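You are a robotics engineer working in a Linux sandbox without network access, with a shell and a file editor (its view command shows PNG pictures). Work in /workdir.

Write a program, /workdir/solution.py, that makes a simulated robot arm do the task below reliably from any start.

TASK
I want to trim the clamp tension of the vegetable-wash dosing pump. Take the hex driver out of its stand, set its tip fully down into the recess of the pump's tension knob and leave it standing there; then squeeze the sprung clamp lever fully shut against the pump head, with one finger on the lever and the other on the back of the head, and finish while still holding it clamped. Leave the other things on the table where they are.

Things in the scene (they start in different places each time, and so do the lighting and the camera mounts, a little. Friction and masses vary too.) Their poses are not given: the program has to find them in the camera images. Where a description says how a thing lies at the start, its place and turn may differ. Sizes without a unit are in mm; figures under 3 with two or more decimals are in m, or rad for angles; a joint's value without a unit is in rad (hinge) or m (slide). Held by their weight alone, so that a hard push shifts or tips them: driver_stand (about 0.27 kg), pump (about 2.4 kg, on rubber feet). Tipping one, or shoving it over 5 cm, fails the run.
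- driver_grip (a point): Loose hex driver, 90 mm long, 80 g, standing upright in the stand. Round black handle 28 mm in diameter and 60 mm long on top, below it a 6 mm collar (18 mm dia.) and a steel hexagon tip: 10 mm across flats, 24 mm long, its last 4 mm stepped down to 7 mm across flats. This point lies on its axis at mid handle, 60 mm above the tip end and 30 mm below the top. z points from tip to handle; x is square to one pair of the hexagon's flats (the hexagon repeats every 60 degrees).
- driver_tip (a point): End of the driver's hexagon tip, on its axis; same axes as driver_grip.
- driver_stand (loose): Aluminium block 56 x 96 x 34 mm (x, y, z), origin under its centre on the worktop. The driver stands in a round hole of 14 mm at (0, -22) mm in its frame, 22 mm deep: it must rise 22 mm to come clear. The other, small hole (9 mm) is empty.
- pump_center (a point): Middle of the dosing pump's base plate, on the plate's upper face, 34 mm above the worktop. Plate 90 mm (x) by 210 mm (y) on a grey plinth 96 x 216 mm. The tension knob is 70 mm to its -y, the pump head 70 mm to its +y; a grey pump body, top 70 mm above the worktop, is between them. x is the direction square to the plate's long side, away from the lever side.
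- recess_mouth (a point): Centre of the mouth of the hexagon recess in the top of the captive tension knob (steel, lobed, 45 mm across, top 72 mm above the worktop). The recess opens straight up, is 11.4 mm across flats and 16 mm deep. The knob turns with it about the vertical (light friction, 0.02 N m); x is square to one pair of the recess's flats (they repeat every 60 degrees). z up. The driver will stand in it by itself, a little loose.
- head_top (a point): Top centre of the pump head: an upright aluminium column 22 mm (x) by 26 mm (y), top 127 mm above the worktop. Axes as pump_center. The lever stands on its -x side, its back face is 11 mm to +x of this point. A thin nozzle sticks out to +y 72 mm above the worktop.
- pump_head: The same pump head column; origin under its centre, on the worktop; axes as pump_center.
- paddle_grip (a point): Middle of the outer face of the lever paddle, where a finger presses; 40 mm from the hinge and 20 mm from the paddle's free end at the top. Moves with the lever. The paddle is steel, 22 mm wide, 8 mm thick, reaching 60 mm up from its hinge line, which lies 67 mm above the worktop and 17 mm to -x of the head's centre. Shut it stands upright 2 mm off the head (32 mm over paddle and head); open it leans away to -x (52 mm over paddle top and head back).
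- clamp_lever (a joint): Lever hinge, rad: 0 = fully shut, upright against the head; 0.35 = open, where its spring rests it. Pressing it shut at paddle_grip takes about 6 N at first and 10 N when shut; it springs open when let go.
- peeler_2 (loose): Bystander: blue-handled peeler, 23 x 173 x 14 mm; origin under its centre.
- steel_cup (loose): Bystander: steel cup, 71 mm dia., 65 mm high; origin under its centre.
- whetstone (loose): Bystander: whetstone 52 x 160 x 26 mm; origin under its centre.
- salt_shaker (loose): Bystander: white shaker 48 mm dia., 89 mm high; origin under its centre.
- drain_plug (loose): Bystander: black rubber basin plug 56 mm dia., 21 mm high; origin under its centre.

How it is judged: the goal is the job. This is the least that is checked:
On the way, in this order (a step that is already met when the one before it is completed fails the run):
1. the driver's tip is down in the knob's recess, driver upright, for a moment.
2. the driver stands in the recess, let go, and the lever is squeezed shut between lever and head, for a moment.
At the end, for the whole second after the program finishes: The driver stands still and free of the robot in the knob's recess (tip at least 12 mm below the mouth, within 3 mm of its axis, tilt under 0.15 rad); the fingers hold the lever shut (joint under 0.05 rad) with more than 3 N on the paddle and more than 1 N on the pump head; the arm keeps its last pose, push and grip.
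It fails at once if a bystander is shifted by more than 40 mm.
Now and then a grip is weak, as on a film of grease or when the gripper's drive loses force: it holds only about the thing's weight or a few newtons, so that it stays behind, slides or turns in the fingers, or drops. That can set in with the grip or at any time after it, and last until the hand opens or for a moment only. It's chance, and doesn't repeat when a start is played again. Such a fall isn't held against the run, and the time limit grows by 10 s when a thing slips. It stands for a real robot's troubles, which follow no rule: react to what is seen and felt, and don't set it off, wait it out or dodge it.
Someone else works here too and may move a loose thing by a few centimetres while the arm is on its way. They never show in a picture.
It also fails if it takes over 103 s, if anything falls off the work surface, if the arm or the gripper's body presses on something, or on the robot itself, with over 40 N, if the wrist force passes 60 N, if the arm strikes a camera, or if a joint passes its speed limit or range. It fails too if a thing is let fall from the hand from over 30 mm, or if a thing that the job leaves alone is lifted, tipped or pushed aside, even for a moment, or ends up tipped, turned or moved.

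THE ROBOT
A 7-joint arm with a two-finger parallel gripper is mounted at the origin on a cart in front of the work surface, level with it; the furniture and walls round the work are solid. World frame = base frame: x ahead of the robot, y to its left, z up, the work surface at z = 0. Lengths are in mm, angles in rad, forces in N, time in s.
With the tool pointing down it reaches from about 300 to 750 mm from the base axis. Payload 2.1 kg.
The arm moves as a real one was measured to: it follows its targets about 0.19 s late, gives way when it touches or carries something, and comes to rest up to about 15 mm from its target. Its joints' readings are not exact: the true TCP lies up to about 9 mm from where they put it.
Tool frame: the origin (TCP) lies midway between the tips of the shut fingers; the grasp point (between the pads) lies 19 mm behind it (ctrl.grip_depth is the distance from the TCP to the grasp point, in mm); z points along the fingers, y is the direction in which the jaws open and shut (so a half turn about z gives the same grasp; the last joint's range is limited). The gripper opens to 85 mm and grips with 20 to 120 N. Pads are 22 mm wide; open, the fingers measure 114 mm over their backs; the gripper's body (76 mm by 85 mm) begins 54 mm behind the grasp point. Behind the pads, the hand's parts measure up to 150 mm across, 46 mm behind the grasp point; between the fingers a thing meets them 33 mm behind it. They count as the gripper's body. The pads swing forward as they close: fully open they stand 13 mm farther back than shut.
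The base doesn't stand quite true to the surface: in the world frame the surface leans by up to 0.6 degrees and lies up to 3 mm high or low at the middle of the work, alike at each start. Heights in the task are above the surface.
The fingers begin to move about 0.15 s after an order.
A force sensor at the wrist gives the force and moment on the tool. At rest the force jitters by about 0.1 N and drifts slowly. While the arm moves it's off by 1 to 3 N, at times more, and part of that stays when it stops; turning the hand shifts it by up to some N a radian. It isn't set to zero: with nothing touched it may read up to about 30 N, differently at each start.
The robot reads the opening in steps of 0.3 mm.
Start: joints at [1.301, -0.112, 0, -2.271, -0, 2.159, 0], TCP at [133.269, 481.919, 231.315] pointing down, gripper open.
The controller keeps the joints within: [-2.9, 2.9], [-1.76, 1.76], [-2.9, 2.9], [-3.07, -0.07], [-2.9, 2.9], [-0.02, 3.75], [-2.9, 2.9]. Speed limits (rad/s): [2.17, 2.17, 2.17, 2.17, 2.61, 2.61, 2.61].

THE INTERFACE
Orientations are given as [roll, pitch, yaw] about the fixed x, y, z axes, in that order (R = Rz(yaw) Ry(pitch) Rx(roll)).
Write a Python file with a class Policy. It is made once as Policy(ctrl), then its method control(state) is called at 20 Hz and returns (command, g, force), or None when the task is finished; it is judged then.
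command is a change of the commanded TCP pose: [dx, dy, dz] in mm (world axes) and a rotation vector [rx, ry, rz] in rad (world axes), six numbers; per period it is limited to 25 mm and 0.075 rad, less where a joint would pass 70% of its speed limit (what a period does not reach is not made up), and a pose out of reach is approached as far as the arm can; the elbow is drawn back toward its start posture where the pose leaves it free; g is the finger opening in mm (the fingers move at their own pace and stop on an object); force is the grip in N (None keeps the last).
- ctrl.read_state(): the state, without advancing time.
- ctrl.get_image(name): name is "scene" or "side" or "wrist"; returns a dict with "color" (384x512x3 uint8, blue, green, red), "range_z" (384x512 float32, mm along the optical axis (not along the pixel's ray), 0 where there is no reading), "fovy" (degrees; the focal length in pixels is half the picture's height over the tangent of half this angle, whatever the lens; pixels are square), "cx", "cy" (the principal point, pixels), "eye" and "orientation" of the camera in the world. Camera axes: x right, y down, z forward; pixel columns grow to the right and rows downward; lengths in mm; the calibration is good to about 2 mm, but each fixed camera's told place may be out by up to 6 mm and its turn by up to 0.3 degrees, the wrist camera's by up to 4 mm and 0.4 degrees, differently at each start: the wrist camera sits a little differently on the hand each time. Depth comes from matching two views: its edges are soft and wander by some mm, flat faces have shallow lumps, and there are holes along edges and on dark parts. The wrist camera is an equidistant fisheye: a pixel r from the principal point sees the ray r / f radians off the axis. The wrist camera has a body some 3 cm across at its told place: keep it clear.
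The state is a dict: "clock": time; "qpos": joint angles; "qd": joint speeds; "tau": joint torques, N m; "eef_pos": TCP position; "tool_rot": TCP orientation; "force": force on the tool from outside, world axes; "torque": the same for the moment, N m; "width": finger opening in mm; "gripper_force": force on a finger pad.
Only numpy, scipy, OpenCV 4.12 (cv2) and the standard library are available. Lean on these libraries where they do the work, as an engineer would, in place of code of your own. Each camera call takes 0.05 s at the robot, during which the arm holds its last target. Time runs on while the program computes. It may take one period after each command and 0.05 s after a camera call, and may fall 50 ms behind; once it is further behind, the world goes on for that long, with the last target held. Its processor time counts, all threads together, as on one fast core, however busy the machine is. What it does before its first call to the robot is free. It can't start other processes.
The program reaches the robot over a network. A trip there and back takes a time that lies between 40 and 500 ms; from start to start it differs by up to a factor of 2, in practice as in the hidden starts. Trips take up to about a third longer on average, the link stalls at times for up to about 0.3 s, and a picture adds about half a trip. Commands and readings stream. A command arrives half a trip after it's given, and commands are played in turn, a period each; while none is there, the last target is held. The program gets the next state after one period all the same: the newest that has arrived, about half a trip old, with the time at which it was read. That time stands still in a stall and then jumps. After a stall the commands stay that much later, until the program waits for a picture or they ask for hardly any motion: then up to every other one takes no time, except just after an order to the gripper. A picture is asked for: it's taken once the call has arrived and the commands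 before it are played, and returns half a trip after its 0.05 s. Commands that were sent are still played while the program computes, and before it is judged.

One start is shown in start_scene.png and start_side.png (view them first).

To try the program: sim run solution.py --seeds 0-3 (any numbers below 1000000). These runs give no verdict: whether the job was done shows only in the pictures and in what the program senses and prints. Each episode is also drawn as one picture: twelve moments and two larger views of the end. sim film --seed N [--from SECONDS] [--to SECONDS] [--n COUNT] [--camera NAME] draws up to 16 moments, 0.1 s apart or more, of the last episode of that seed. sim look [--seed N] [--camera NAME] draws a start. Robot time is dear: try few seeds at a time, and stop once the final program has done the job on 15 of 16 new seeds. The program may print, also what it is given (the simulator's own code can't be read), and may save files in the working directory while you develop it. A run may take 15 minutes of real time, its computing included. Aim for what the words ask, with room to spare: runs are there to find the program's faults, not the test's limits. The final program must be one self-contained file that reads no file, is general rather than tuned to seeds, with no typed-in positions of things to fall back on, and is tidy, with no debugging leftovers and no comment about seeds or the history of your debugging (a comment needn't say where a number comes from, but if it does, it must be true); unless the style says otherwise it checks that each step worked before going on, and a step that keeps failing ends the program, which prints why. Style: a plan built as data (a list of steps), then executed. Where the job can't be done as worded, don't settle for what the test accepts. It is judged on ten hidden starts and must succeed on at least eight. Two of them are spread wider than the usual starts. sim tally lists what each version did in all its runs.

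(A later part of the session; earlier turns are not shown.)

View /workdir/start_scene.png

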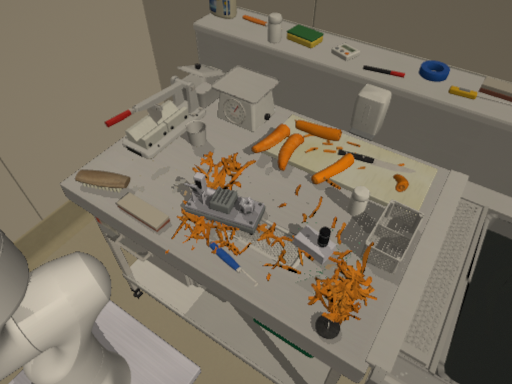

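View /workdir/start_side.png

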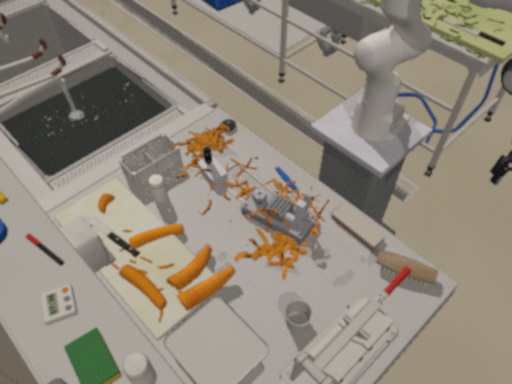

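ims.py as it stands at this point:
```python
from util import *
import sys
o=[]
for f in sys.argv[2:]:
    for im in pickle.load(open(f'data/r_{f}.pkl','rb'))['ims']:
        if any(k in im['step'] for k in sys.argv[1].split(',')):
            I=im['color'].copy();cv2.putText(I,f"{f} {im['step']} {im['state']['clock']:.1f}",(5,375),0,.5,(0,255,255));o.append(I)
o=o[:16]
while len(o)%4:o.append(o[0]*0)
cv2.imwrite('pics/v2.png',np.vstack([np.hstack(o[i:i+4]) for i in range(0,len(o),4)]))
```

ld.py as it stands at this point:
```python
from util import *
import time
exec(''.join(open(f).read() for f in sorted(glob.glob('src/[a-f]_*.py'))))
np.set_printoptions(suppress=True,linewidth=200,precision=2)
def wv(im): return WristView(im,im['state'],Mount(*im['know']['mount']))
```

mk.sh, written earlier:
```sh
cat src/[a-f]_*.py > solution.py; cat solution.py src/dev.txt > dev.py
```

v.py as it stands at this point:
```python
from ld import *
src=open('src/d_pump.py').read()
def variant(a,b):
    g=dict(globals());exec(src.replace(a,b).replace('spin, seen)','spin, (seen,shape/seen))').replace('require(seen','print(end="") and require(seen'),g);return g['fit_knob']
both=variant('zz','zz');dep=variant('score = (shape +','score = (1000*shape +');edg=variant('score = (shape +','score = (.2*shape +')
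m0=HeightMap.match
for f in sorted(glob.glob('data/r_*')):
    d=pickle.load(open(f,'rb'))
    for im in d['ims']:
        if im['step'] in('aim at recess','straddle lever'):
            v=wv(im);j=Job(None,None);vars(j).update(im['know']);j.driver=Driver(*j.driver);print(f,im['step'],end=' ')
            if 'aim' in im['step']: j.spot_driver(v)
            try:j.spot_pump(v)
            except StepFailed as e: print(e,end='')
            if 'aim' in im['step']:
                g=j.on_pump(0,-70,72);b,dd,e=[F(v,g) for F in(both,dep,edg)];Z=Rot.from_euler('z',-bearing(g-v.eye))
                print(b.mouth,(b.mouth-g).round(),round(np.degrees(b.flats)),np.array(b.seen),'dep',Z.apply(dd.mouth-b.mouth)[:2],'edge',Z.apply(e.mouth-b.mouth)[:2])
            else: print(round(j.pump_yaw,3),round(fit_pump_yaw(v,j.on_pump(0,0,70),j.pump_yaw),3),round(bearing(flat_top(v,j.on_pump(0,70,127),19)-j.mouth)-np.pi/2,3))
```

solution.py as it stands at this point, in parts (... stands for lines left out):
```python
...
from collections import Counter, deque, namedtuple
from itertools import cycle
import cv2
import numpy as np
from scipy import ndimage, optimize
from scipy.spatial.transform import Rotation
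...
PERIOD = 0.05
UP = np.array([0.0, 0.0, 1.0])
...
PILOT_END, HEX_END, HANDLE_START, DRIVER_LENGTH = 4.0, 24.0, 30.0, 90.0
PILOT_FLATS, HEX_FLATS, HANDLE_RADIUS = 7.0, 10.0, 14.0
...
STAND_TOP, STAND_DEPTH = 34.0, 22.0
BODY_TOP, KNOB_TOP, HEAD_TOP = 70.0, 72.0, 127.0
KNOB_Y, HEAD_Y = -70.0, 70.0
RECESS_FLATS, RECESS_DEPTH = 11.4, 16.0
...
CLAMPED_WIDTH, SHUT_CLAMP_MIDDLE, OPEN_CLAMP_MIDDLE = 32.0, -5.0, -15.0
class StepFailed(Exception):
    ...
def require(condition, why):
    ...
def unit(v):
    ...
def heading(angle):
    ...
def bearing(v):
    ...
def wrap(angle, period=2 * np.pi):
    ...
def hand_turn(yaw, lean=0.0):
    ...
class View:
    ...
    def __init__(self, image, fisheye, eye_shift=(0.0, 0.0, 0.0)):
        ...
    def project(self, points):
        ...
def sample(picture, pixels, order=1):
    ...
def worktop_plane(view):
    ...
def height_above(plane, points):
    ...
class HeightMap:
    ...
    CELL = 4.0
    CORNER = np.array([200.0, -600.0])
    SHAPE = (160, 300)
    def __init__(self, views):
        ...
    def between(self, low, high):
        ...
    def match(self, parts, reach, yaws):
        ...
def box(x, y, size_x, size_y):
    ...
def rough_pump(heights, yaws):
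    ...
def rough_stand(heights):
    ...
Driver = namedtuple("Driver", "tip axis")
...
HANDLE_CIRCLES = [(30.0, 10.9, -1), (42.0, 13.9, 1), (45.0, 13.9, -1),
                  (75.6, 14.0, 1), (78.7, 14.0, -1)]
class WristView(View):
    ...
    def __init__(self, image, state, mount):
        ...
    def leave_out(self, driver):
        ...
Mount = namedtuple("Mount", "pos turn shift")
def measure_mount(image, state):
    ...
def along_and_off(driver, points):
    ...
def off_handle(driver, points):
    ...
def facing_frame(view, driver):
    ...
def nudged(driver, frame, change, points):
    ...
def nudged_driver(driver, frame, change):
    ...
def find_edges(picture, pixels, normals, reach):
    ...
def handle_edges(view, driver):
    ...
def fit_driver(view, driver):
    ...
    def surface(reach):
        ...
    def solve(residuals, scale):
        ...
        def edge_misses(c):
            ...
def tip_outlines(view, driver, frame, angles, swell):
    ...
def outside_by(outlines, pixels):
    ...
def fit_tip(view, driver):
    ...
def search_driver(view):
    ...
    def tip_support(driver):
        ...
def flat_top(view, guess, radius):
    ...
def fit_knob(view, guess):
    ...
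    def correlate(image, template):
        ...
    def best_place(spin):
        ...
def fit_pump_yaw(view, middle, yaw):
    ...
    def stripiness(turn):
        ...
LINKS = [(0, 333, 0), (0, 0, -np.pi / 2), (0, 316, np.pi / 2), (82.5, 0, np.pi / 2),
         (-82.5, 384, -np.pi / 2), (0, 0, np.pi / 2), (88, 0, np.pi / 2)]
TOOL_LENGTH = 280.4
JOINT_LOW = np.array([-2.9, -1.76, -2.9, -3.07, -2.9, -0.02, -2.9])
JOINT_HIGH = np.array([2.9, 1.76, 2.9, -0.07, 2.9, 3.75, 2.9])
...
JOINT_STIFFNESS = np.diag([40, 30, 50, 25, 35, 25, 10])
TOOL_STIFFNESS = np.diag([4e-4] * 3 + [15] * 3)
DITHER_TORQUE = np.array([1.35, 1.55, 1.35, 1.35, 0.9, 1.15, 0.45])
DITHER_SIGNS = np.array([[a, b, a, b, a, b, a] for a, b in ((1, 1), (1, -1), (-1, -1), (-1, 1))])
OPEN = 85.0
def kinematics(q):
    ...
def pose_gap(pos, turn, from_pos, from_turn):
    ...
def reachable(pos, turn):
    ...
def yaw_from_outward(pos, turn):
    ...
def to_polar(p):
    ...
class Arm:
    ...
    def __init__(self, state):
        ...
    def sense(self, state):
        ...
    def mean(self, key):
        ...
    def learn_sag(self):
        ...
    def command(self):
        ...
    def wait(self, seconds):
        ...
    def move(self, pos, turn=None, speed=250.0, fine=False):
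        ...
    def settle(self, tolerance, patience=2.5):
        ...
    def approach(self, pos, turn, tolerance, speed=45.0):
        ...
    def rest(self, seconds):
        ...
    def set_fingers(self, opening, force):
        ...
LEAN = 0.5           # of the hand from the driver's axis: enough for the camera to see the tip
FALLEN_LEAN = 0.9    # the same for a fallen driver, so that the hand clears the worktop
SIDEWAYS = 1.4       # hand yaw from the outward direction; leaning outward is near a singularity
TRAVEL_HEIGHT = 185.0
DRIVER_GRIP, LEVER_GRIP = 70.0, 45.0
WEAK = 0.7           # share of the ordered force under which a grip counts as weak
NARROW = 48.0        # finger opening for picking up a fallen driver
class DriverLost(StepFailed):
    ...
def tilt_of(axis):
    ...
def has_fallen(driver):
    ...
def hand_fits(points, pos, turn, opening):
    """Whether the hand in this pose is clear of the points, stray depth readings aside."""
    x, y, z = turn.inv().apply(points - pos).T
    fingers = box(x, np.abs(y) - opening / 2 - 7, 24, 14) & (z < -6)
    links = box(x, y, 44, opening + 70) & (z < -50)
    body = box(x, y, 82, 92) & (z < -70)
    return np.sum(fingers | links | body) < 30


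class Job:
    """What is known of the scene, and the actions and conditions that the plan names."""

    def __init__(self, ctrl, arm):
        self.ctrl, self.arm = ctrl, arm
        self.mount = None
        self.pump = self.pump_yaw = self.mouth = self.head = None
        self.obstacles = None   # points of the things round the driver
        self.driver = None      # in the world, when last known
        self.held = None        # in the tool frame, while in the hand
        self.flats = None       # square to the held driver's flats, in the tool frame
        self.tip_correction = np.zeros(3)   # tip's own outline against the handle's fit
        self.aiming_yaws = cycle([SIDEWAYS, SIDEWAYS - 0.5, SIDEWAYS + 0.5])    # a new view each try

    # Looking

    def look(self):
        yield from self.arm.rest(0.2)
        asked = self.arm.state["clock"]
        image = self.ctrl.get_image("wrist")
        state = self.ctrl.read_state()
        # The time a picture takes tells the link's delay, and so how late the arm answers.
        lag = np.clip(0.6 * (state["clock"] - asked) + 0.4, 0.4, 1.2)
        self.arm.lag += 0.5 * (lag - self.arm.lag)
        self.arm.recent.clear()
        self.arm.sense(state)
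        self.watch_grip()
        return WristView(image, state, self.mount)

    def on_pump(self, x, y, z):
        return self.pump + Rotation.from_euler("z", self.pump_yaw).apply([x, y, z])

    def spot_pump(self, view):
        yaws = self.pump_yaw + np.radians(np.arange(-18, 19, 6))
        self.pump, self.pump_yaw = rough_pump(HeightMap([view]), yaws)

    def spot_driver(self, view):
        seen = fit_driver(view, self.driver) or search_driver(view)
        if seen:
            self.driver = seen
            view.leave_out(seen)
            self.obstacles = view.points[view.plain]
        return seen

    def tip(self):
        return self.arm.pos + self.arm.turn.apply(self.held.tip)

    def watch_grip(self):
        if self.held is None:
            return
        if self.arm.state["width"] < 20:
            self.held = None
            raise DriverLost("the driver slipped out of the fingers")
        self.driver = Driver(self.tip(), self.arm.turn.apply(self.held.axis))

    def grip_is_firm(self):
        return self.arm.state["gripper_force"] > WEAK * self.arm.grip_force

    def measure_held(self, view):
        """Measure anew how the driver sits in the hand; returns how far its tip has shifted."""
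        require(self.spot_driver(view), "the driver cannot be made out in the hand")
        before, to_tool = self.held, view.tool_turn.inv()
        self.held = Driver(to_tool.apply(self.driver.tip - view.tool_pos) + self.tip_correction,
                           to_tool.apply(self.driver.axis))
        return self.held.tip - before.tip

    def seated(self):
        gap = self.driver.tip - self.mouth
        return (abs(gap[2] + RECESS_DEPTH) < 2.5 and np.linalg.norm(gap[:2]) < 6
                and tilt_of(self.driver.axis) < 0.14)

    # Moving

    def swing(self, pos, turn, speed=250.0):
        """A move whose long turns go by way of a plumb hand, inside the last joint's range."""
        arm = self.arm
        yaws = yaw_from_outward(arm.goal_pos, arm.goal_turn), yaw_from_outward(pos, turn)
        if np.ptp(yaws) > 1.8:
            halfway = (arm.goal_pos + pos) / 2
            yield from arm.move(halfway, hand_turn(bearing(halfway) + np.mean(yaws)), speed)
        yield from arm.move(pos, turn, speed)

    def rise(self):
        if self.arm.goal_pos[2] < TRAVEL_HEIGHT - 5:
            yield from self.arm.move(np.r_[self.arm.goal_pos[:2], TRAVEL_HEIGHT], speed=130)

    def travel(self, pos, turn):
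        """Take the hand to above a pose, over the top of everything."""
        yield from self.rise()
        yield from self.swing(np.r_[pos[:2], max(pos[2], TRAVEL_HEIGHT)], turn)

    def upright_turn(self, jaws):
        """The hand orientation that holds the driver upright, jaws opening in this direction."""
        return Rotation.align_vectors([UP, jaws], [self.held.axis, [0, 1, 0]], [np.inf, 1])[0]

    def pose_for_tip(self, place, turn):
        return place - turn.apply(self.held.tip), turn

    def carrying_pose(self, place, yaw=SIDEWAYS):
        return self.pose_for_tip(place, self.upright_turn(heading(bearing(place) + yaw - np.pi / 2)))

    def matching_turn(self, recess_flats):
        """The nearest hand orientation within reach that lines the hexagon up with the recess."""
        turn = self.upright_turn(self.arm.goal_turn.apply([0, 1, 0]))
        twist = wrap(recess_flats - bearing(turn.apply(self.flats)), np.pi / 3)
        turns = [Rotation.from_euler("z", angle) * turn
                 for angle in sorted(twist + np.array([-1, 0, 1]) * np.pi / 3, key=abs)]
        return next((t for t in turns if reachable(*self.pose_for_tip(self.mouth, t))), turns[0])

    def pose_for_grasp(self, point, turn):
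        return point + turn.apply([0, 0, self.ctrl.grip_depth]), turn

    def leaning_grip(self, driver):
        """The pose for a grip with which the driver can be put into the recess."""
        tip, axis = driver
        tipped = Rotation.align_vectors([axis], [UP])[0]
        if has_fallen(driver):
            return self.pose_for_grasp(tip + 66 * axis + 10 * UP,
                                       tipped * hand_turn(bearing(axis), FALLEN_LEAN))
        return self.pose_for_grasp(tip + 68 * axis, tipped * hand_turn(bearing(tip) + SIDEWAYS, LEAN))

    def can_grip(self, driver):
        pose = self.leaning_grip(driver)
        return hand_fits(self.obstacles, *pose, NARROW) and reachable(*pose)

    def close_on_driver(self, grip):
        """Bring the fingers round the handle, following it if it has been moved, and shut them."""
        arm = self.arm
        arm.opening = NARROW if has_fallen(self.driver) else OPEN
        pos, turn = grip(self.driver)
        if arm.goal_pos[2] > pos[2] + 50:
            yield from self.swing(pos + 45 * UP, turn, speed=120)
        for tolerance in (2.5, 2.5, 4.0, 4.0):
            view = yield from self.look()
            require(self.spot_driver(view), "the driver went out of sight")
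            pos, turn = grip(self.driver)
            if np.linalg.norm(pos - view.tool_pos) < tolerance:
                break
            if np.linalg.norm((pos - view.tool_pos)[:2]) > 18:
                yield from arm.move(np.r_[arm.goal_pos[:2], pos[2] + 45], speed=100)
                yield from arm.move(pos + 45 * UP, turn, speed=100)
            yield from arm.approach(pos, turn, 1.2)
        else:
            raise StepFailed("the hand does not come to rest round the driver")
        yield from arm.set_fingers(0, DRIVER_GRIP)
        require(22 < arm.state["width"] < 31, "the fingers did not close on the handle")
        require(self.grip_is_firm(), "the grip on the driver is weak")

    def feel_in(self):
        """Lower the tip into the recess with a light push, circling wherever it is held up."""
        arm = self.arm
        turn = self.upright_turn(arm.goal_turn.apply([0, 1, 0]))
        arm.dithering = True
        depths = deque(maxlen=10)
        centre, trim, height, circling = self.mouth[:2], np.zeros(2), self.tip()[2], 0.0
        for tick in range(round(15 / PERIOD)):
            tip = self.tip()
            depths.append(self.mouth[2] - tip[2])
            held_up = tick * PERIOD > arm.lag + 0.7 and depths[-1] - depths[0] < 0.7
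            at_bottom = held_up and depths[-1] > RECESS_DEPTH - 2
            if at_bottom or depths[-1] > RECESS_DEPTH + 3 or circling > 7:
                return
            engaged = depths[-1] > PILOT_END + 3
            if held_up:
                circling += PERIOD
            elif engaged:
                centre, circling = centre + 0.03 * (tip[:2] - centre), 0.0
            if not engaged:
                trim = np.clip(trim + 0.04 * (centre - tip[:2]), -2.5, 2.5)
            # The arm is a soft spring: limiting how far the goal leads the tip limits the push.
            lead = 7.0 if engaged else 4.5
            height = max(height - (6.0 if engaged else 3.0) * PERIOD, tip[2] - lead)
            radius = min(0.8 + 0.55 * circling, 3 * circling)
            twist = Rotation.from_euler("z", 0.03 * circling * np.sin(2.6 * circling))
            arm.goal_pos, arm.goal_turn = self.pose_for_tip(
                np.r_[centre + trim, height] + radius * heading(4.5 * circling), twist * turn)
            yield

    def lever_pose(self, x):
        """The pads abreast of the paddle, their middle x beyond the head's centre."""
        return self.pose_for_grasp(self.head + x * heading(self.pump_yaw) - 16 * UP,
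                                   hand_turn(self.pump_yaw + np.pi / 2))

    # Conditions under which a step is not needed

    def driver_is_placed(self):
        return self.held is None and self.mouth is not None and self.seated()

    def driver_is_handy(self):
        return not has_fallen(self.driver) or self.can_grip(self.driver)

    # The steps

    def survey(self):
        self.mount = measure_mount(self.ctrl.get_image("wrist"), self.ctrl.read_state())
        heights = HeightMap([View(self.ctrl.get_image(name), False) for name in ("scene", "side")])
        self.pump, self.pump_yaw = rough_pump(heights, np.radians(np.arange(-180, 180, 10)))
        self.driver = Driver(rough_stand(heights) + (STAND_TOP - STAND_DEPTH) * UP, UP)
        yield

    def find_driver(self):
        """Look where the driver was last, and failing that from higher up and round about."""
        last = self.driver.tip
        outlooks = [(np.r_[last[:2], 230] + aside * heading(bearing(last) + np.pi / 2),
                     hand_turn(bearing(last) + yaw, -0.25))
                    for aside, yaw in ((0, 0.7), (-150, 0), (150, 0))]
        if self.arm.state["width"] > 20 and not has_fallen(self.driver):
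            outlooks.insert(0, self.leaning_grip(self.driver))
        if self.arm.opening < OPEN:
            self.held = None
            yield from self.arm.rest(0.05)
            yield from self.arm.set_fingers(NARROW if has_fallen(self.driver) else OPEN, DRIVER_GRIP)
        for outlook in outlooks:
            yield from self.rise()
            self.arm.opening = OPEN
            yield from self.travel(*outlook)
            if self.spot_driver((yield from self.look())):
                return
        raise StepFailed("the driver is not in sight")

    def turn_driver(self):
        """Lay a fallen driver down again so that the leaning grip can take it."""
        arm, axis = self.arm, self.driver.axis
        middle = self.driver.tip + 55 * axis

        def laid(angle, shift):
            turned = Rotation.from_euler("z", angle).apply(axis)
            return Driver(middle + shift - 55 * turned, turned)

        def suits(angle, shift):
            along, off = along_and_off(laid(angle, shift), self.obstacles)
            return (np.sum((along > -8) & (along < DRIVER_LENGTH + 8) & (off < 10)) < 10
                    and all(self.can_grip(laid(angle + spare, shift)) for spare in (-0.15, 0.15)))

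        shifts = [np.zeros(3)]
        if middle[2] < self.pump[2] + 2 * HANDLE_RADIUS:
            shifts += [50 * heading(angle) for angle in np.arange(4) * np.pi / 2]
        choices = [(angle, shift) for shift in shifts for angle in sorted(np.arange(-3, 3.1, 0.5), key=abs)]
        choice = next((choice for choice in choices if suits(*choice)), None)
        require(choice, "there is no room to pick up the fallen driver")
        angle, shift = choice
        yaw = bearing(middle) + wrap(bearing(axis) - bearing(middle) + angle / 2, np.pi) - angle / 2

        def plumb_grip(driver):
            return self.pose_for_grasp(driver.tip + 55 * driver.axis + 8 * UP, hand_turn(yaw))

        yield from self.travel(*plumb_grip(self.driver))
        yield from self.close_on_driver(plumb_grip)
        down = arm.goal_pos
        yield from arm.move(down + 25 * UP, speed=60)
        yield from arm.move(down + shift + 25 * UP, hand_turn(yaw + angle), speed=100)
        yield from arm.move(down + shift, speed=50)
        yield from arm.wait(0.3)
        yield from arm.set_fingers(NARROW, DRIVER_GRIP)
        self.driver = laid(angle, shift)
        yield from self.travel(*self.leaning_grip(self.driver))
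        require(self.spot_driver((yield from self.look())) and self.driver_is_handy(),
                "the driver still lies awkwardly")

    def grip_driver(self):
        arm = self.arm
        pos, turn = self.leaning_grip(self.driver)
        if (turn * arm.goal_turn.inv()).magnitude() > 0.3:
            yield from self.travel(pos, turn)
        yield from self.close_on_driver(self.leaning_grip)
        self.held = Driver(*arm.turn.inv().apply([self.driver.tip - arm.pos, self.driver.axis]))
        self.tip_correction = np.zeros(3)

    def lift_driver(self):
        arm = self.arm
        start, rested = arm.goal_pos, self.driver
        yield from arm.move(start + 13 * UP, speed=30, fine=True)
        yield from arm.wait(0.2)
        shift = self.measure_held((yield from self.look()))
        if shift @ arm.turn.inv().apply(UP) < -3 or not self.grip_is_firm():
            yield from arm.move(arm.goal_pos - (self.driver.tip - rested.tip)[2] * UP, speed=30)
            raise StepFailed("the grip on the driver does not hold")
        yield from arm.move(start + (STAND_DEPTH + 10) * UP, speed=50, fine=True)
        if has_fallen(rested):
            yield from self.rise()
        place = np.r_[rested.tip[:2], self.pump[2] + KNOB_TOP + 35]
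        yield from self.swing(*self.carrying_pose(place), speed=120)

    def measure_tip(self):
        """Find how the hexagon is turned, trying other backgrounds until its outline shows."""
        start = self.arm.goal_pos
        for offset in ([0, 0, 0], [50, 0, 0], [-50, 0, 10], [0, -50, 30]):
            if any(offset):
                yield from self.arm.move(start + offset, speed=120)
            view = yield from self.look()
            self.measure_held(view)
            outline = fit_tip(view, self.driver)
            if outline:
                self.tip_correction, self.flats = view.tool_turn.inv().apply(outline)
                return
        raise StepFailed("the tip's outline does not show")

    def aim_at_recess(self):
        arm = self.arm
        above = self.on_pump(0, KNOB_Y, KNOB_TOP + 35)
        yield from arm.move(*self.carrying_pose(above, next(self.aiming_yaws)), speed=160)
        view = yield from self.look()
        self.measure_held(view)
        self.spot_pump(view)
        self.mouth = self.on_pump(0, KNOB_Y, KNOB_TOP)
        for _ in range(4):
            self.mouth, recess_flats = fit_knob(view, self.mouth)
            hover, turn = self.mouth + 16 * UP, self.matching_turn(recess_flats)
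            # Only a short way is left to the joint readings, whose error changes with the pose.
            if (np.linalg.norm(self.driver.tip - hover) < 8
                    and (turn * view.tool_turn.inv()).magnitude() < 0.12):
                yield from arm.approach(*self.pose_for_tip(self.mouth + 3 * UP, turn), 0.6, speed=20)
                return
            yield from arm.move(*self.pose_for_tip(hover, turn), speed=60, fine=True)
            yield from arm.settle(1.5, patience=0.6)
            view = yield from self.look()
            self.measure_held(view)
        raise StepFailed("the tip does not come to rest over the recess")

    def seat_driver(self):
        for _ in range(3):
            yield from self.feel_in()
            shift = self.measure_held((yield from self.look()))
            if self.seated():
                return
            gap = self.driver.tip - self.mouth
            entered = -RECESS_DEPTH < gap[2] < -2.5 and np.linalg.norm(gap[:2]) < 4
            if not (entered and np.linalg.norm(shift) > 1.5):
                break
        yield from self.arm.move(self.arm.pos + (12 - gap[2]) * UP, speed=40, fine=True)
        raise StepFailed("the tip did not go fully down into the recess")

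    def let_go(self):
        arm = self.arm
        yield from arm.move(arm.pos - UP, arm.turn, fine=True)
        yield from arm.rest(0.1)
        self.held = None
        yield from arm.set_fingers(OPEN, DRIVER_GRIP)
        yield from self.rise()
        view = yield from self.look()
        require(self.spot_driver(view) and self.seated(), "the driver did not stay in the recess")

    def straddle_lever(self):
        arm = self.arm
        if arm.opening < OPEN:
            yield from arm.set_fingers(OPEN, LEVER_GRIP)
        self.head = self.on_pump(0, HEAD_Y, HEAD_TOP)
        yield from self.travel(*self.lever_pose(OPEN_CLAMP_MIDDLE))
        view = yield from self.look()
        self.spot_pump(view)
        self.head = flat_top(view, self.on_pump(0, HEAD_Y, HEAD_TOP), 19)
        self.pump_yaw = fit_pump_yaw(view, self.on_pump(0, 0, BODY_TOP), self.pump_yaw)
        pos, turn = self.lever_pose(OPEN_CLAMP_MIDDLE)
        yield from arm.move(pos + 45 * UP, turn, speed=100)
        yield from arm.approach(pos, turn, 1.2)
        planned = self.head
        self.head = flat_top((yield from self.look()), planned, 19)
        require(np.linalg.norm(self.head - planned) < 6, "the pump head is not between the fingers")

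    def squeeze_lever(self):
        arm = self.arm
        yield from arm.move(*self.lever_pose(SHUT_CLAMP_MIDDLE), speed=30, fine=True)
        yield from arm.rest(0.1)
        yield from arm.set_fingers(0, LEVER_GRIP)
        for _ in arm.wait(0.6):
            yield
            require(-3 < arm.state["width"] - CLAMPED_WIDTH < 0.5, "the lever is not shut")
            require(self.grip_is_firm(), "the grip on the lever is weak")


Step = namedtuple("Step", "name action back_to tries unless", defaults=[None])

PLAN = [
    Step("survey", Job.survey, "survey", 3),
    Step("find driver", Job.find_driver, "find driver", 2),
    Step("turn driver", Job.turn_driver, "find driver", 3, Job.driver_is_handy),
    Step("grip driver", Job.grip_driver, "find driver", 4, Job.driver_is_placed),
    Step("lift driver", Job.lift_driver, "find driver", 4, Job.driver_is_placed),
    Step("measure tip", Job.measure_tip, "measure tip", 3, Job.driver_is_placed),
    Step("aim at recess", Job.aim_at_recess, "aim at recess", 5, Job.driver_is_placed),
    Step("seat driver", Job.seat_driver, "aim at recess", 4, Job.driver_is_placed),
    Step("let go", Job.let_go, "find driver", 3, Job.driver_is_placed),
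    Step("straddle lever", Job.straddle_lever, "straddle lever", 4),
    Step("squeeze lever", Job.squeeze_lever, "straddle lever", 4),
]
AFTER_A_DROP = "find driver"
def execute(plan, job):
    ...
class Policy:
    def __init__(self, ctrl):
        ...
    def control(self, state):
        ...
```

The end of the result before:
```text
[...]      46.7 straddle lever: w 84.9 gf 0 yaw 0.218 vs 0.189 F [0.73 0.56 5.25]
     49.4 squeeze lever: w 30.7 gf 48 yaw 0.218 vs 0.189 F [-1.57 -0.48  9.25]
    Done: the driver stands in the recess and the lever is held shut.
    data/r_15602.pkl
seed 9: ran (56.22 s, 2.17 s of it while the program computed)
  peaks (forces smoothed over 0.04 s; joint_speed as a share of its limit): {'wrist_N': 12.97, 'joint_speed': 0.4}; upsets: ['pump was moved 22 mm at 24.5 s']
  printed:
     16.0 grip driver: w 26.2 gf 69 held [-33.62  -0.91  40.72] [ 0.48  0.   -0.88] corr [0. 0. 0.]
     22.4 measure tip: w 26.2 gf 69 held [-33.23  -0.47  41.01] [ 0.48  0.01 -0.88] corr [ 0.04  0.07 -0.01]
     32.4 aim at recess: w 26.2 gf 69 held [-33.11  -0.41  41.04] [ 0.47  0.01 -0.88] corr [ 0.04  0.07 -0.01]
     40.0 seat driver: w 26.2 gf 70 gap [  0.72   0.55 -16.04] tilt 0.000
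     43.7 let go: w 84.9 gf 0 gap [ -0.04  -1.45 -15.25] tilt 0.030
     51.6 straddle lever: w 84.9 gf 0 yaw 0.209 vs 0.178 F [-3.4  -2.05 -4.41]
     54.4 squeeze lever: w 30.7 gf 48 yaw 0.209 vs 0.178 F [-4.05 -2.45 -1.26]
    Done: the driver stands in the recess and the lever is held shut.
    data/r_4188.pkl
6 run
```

```bash
cd /workdir; cat > src/drop.txt <<'E'

_Q=Policy
class Policy(_Q):
    n=0
    def control(s,st):
        if CUR[0]==WHEN[0] or s.n: s.n+=1
        r=super().control(st)
        if r is not None and WHEN[1]<=s.n<WHEN[1]+8: return r[0],33.,r[2]
        return r
E
sed -i 's/            if .lever. in st.name/            if st.name in ("find driver","turn driver"): x=f"{job.driver.tip} {job.driver.axis}"\n&/' src/dev.txt
cat > drop.sh <<'E'
sh mk.sh; (cat dev.py; echo "WHEN=('$1',$2)"; cat src/drop.txt) > droptest.py; sim run droptest.py --seeds $3 | grep -v survey
E
sh drop.sh "aim at recess" 14 5;  sh drop.sh "aim at recess" 50 6; sh drop.sh "lift driver" 45 8
```

```text
seed 5: stopped at 103.01 s: out of time (103.01 s, 3.32 s of it while the program computed)
  peaks (forces smoothed over 0.04 s; joint_speed as a share of its limit): {'wrist_N': 11.93, 'joint_speed': 0.64}
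  printed:
      7.9 find driver: w 84.9 gf 0 [ 463.42 -380.15   18.77] [0.01 0.04 1.  ]
     15.6 grip driver: w 26.5 gf 69 held [-34.21  -0.52  41.27] [ 0.48  0.01 -0.88] corr [0. 0. 0.]
     19.1 lift driver: w 26.2 gf 69 held [-34.21  -0.25  41.33] [ 0.48  0.   -0.88] corr [0. 0. 0.]
     20.0 measure tip: w 26.2 gf 69 held [-34.31  -0.31  41.46] [ 0.48  0.   -0.88] corr [ 0.36 -0.01 -0.1 ]
     22.0 aim at recess: w 12.3 gf 0 
    'aim at recess' failed: the driver slipped out of the fingers. Going back to 'find driver'.
     26.9 find driver: w 84.9 gf 0 [ 543.27 -285.99   19.04] [0.58 0.81 0.01]
     53.8 turn driver: w 47.9 gf 0 [ 624.65 -224.31   18.28] [-0.96 -0.27  0.02]
     61.7 grip driver: w 25.7 gf 69 held [-45.1    1.65  30.08] [ 0.78 -0.   -0.63] corr [0. 0. 0.]
     71.8 lift driver: w 25.7 gf 69 held [-45.72  -0.68  30.54] [ 0.78  0.01 -0.63] corr [0. 0. 0.]
     72.8 measure tip: w 25.7 gf 69 held [-46.06  -0.58  30.46] [ 0.78  0.01 -0.62] corr [ 0.17  0.26 -0.05]
     81.3 aim at recess: w 25.7 gf 69 held [-45.87  -0.33  30.33] [ 0.78  0.01 -0.62] corr [ 0.17  0.26 -0.05]
     88.4 seat driver: w 25.7 gf 70 gap [ -0.58  -0.33 -15.09] tilt 0.005
     92.0 let go: w 84.9 gf 0 gap [  0.27  -1.65 -14.83] tilt 0.036
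    100.3 straddle lever: w 84.9 gf 0 yaw -0.140 vs -0.150 F [ 1.64 -7.23 -0.82]
    data/r_6176.pkl
    102.8 squeeze lever: w 30.7 gf 48 yaw -0.140 vs -0.150 F [-0.86 -7.79  1.73]
seed 5 drawn, picture: /workdir/pics/film_25_5.png
1 run
seed 6: stopped at 103.01 s: out of time (103.01 s, 3.7 s of it while the program computed)
  peaks (forces smoothed over 0.04 s; joint_speed as a share of its limit): {'wrist_N': 4.04, 'joint_speed': 0.64}
  printed:
      6.6 find driver: w 84.9 gf 0 [ 468.4  -266.56   21.62] [0.   0.04 1.  ]
     14.0 grip driver: w 26.2 gf 69 held [-34.84  -0.68  41.  ] [ 0.48  0.   -0.88] corr [0. 0. 0.]
     17.3 lift driver: w 26.2 gf 69 held [-34.32  -0.31  41.36] [ 0.48  0.   -0.88] corr [0. 0. 0.]
     18.1 measure tip: w 26.2 gf 69 held [-34.35  -0.12  41.34] [ 0.48 -0.   -0.88] corr [ 0.14 -0.12 -0.04]
     22.7 aim at recess: w 17.3 gf 0 
    'aim at recess' failed: the driver slipped out of the fingers. Going back to 'find driver'.
     27.1 find driver: w 84.9 gf 0 [597.3  -89.34  35.07] [ 0.06 -0.99 -0.12]
     48.4 turn driver: w 47.9 gf 0 [ 646.91 -136.72   21.85] [-0.99 -0.12  0.02]
    'turn driver' failed: the driver still lies awkwardly. Going back to 'find driver'.
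     55.9 find driver: w 84.9 gf 0 [ 650.44 -138.3    23.74] [-0.99 -0.12 -0.01]
     69.0 grip driver: w 25.4 gf 69 held [-44.38   1.45  30.13] [ 0.78  0.   -0.63] corr [0. 0. 0.]
     79.3 lift driver: w 25.4 gf 69 held [-45.38   0.52  30.77] [ 0.78 -0.02 -0.62] corr [0. 0. 0.]
     80.0 measure tip: w 25.4 gf 69 held [-45.81   0.66  30.56] [ 0.78 -0.02 -0.62] corr [ 0.03  0.34 -0.01]
     87.6 aim at recess: w 25.4 gf 69 held [-45.63   1.01  30.67] [ 0.78 -0.02 -0.62] corr [ 0.03  0.34 -0.01]
     94.5 seat driver: w 25.4 gf 69 gap [ -0.82  -0.12 -15.25] tilt 0.004
     97.8 let go: w 84.9 gf 0 gap [ -0.12  -1.38 -15.1 ] tilt 0.035
    data/r_16994.pkl
    102.8 straddle lever: w 84.9 gf 0 yaw -0.070 vs -0.106 F [-3.67  8.38  1.12]
seed 6 drawn, picture: /workdir/pics/film_26_6.png
1 run
seed 8: ran (74.49 s, 3.32 s of it while the program computed)
  peaks (forces smoothed over 0.04 s; joint_speed as a share of its limit): {'wrist_N': 12.47, 'joint_speed': 0.51}; upsets: ['pump was moved 16 mm at 43.8 s']
  printed:
      7.1 find driver: w 84.9 gf 0 [ 546.57 -172.83   18.51] [0.   0.03 1.  ]
     15.4 grip driver: w 26.2 gf 69 held [-34.6   -0.64  41.6 ] [ 0.49  0.   -0.87] corr [0. 0. 0.]
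     18.9 lift driver: w 26.2 gf 69 held [-34.2   -0.49  41.68] [ 0.48  0.01 -0.88] corr [0. 0. 0.]
     19.9 measure tip: w 0.0 gf 0 
    'measure tip' failed: the driver slipped out of the fingers. Going back to 'find driver'.
     27.1 find driver: w 84.9 gf 0 [ 547.22 -177.19   16.88] [-0.09 -0.09  0.99]
     37.5 grip driver: w 26.2 gf 69 held [-32.53  -1.95  41.19] [ 0.48 -0.   -0.88] corr [0. 0. 0.]
     41.0 lift driver: w 26.2 gf 69 held [-32.37  -0.97  41.28] [ 0.48  0.01 -0.88] corr [0. 0. 0.]
     42.0 measure tip: w 26.2 gf 69 held [-32.32  -1.08  41.46] [ 0.48  0.01 -0.88] corr [ 0.28 -0.17 -0.08]
     51.3 aim at recess: w 26.2 gf 69 held [-32.23  -1.17  41.35] [ 0.48  0.01 -0.88] corr [ 0.28 -0.17 -0.08]
     58.6 seat driver: w 26.2 gf 69 gap [  0.46   0.38 -15.5 ] tilt 0.006
     62.3 let go: w 84.9 gf 0 gap [  0.16  -1.16 -15.27] tilt 0.044
     70.0 straddle lever: w 84.9 gf 0 yaw 0.209 vs 0.191 F [ 0.53 -0.03  4.92]
     72.7 squeeze lever: w 30.7 gf 48 yaw 0.209 vs 0.191 F [-1.18 -0.84  9.48]
    Done: the driver stands in the recess and the lever is held shut.
    data/r_15602.pkl
seed 8 drawn, picture: /workdir/pics/film_27_8.png
1 run
```

```bash
cd /workdir; python3 ims.py turn,find 6176 16994; cat > v.py <<'E'
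from ld import *
S=[]
for f in('6176','16994'):
    d=pickle.load(open(f'data/r_{f}.pkl','rb'));L=[l for l in d['log'] if 20<l[0]['clock']<82];t=[l[0]['clock'] for l in L]
    S+=[('p',t,[l[0]['eef_pos']-[500,-200,0] for l in L]),('q',t,[l[0]['qpos'] for l in L]),('F',t,[l[0]['force']-L[0][0]['force'] for l in L]),('sag',t,[l[2][:3] for l in L])]
plot(S,'pics/v.png',H=190)
for r in(450,520,600,660):
    print(r,''.join('Y' if reachable(np.array([r,0,10.]),hand_turn(y,-.67)) else '.' for y in np.arange(-3,3.1,.25)))
E
python3 v.py
```

View /workdir/pics/v2.png

View /workdir/pics/v.png

```text
450 .YYYYYYYYYYYYYYYYYYYYYYY.
520 .YYYYYYYYYYYYYYYYYYYYYYY.
600 .YYYYYYYY.......YYYYYYYY.
660 ..YYYYYY.........YYYYYY..
/workdir/ims.py:5: DeprecationWarning: Pickle, copy, and deepcopy support will be removed from itertools in Python 3.14.
  for im in pickle.load(open(f'data/r_{f}.pkl','rb'))['ims']:
/workdir/v.py:4: DeprecationWarning: Pickle, copy, and deepcopy support will be removed from itertools in Python 3.14.
  d=pickle.load(open(f'data/r_{f}.pkl','rb'));L=[l for l in d['log'] if 20<l[0]['clock']<82];t=[l[0]['clock'] for l in L]
```

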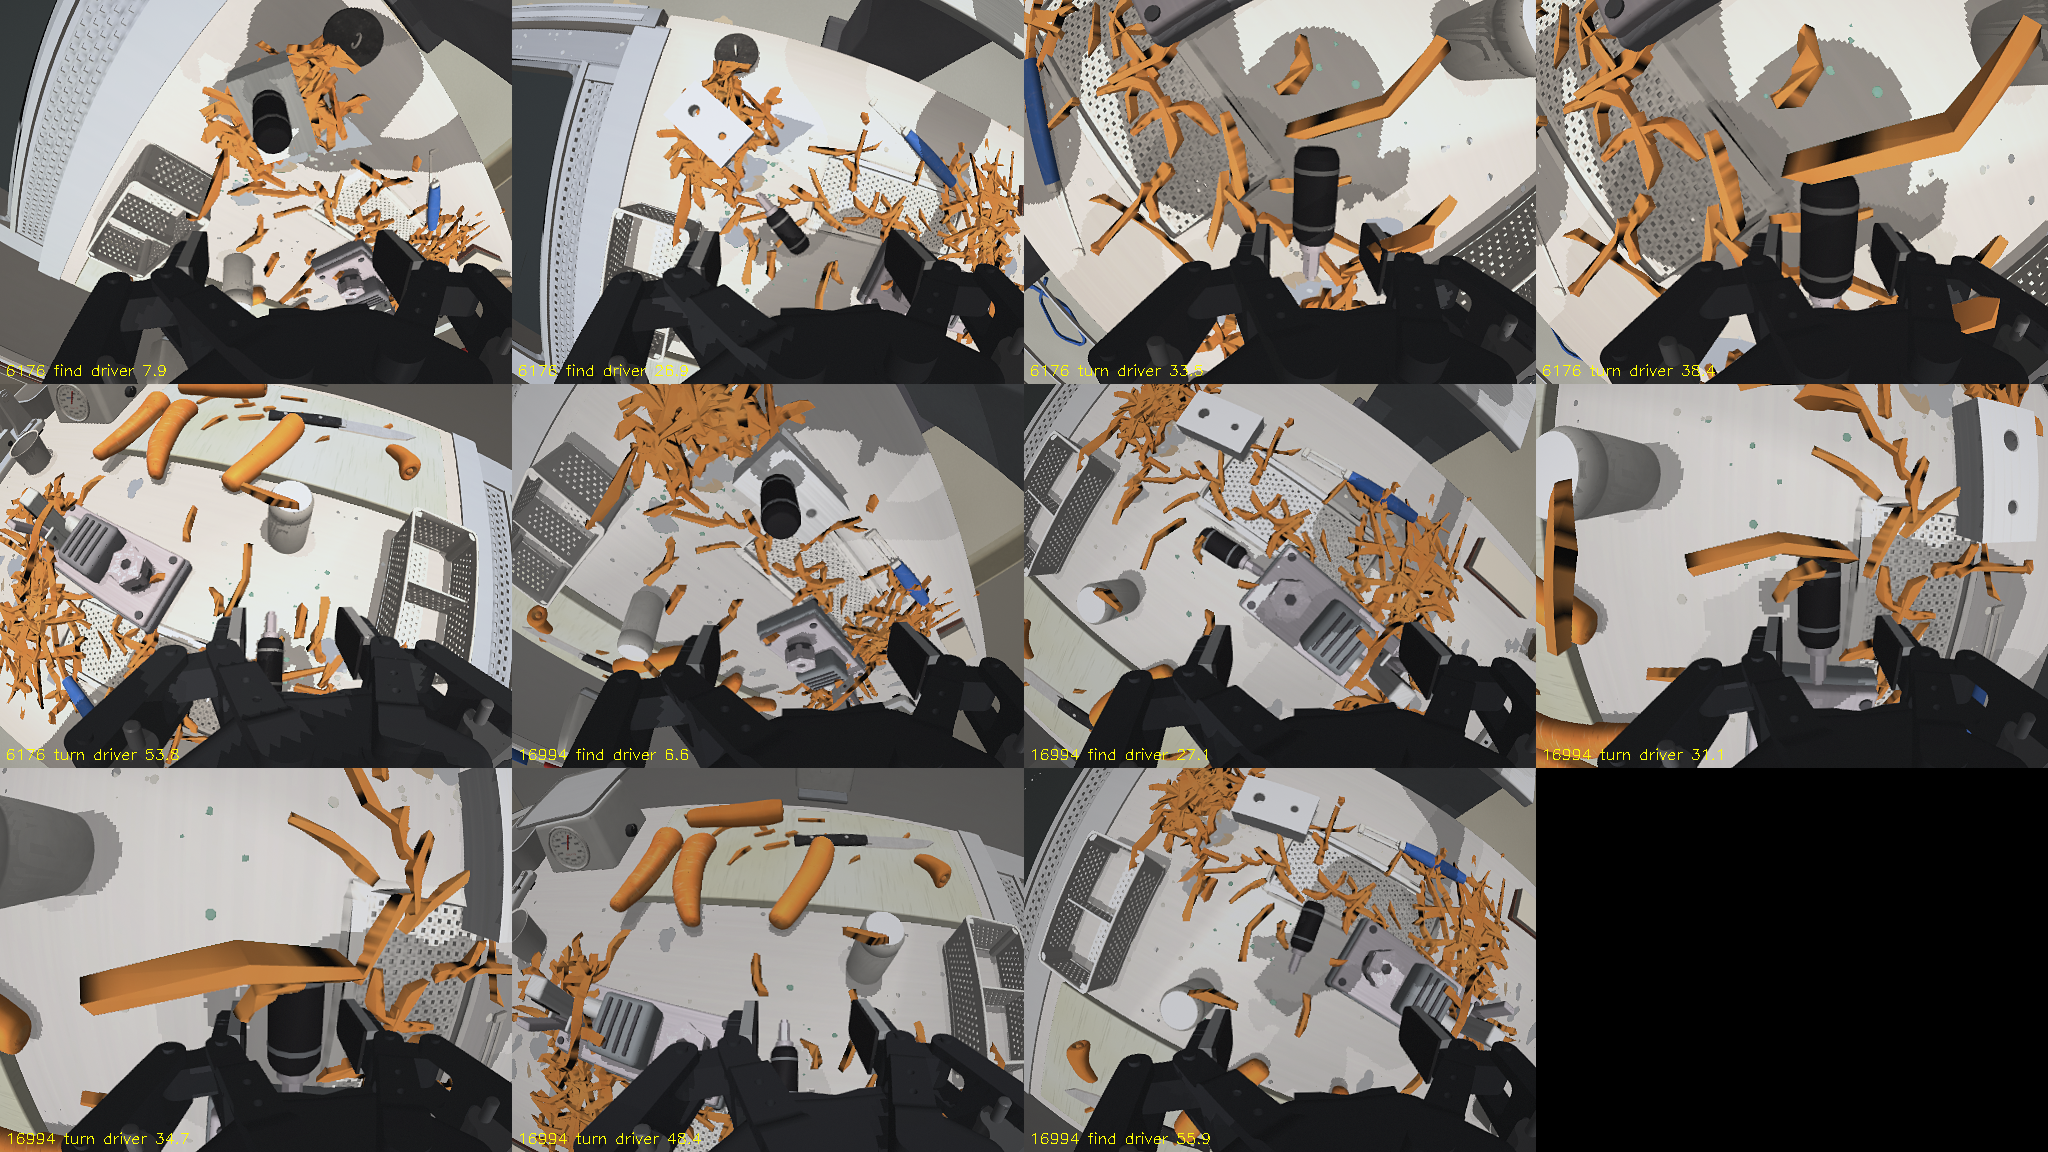

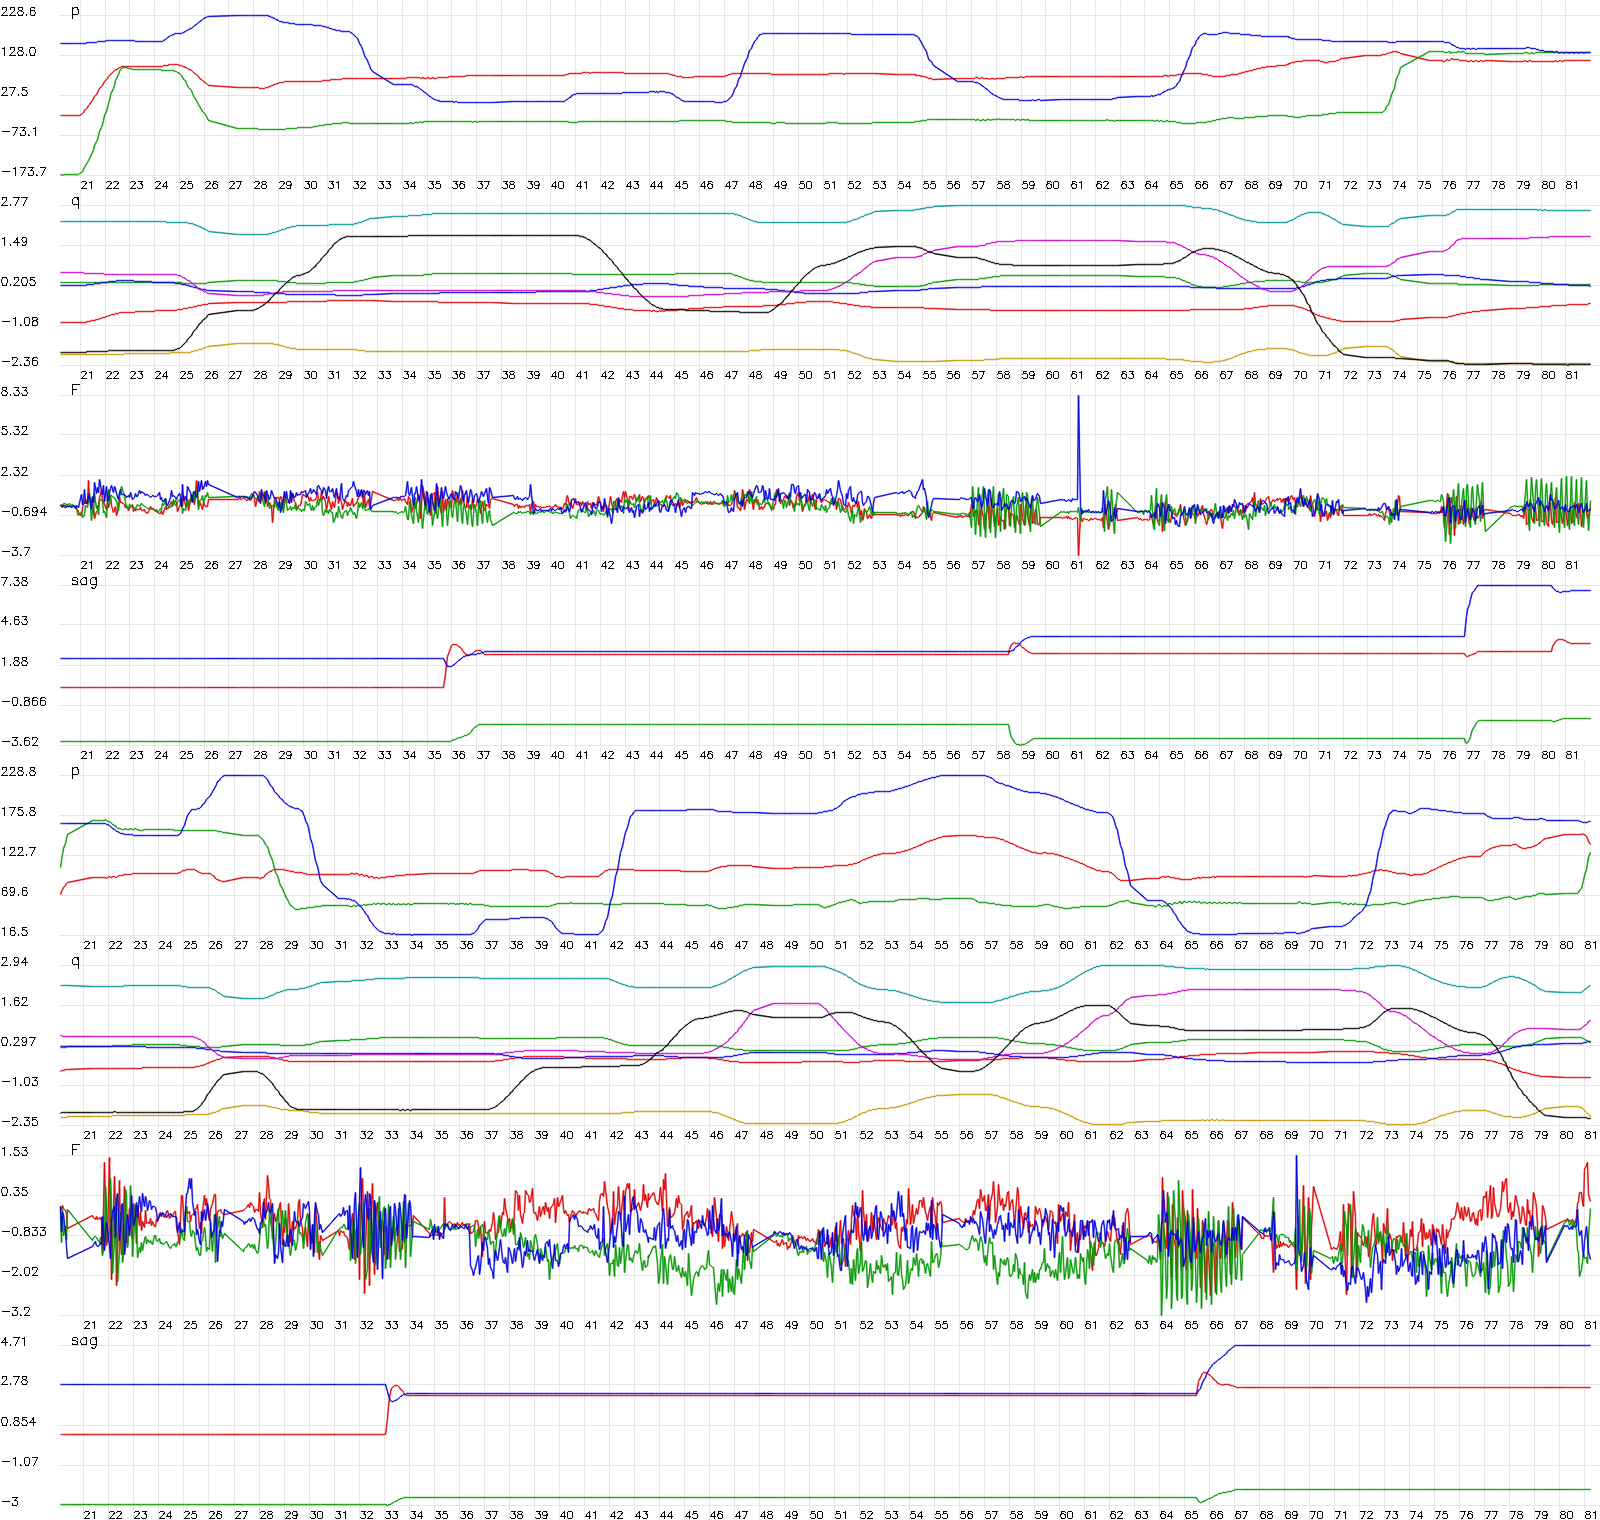

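```bash
cd /workdir; sed -i "s/'obstacles')/'obstacles','aiming_yaws')/" src/dev.txt; cat > v.py <<'E'
from ld import *
o=[]
for f in('6176','16994'):
    d=pickle.load(open(f'data/r_{f}.pkl','rb'));im=[i for i in d['ims'] if i['step']=='find driver'][1]
    class C: grip_depth=18.7
    v=wv(im);j=Job(C,None);vars(j).update(im['know']);j.driver=Driver(*j.driver);j.spot_driver(v)
    pos,turn=j.leaning_grip(j.driver);print(reachable(pos,turn))
    x,y,z=np.moveaxis((v.points-pos)@turn.as_matrix(),2,0);I=im['color'].copy()
    for m,c in((box(x,abs(y)-31,24,14)&(z<-6),(0,0,255)),(box(x,y,44,118)&(z<-50),(0,255,0)),(box(x,y,82,92)&(z<-70),(255,0,0))): I[m&v.plain]=c;print((m&v.plain).sum(),height_above(worktop_plane(v),v.points[m&v.plain])[::8])
    o.append(I)
cv2.imwrite('pics/v.png',cv2.resize(np.hstack(o),None,fx=1.8,fy=1.8))
E
python3 -W ignore v.py
```

```text
True
11 [ 8.2 25.5]
43 [ 56.98  82.52  81.29  87.53  81.82 120.  ]
48 [ 56.98  82.52  81.29  84.94  46.7  107.68]
True
9 [66.87 15.45]
47 [39.65 84.05 57.42 84.73 76.07 54.44]
59 [72.3  76.31 88.05 85.03 37.93 47.58 62.2  99.48]
```

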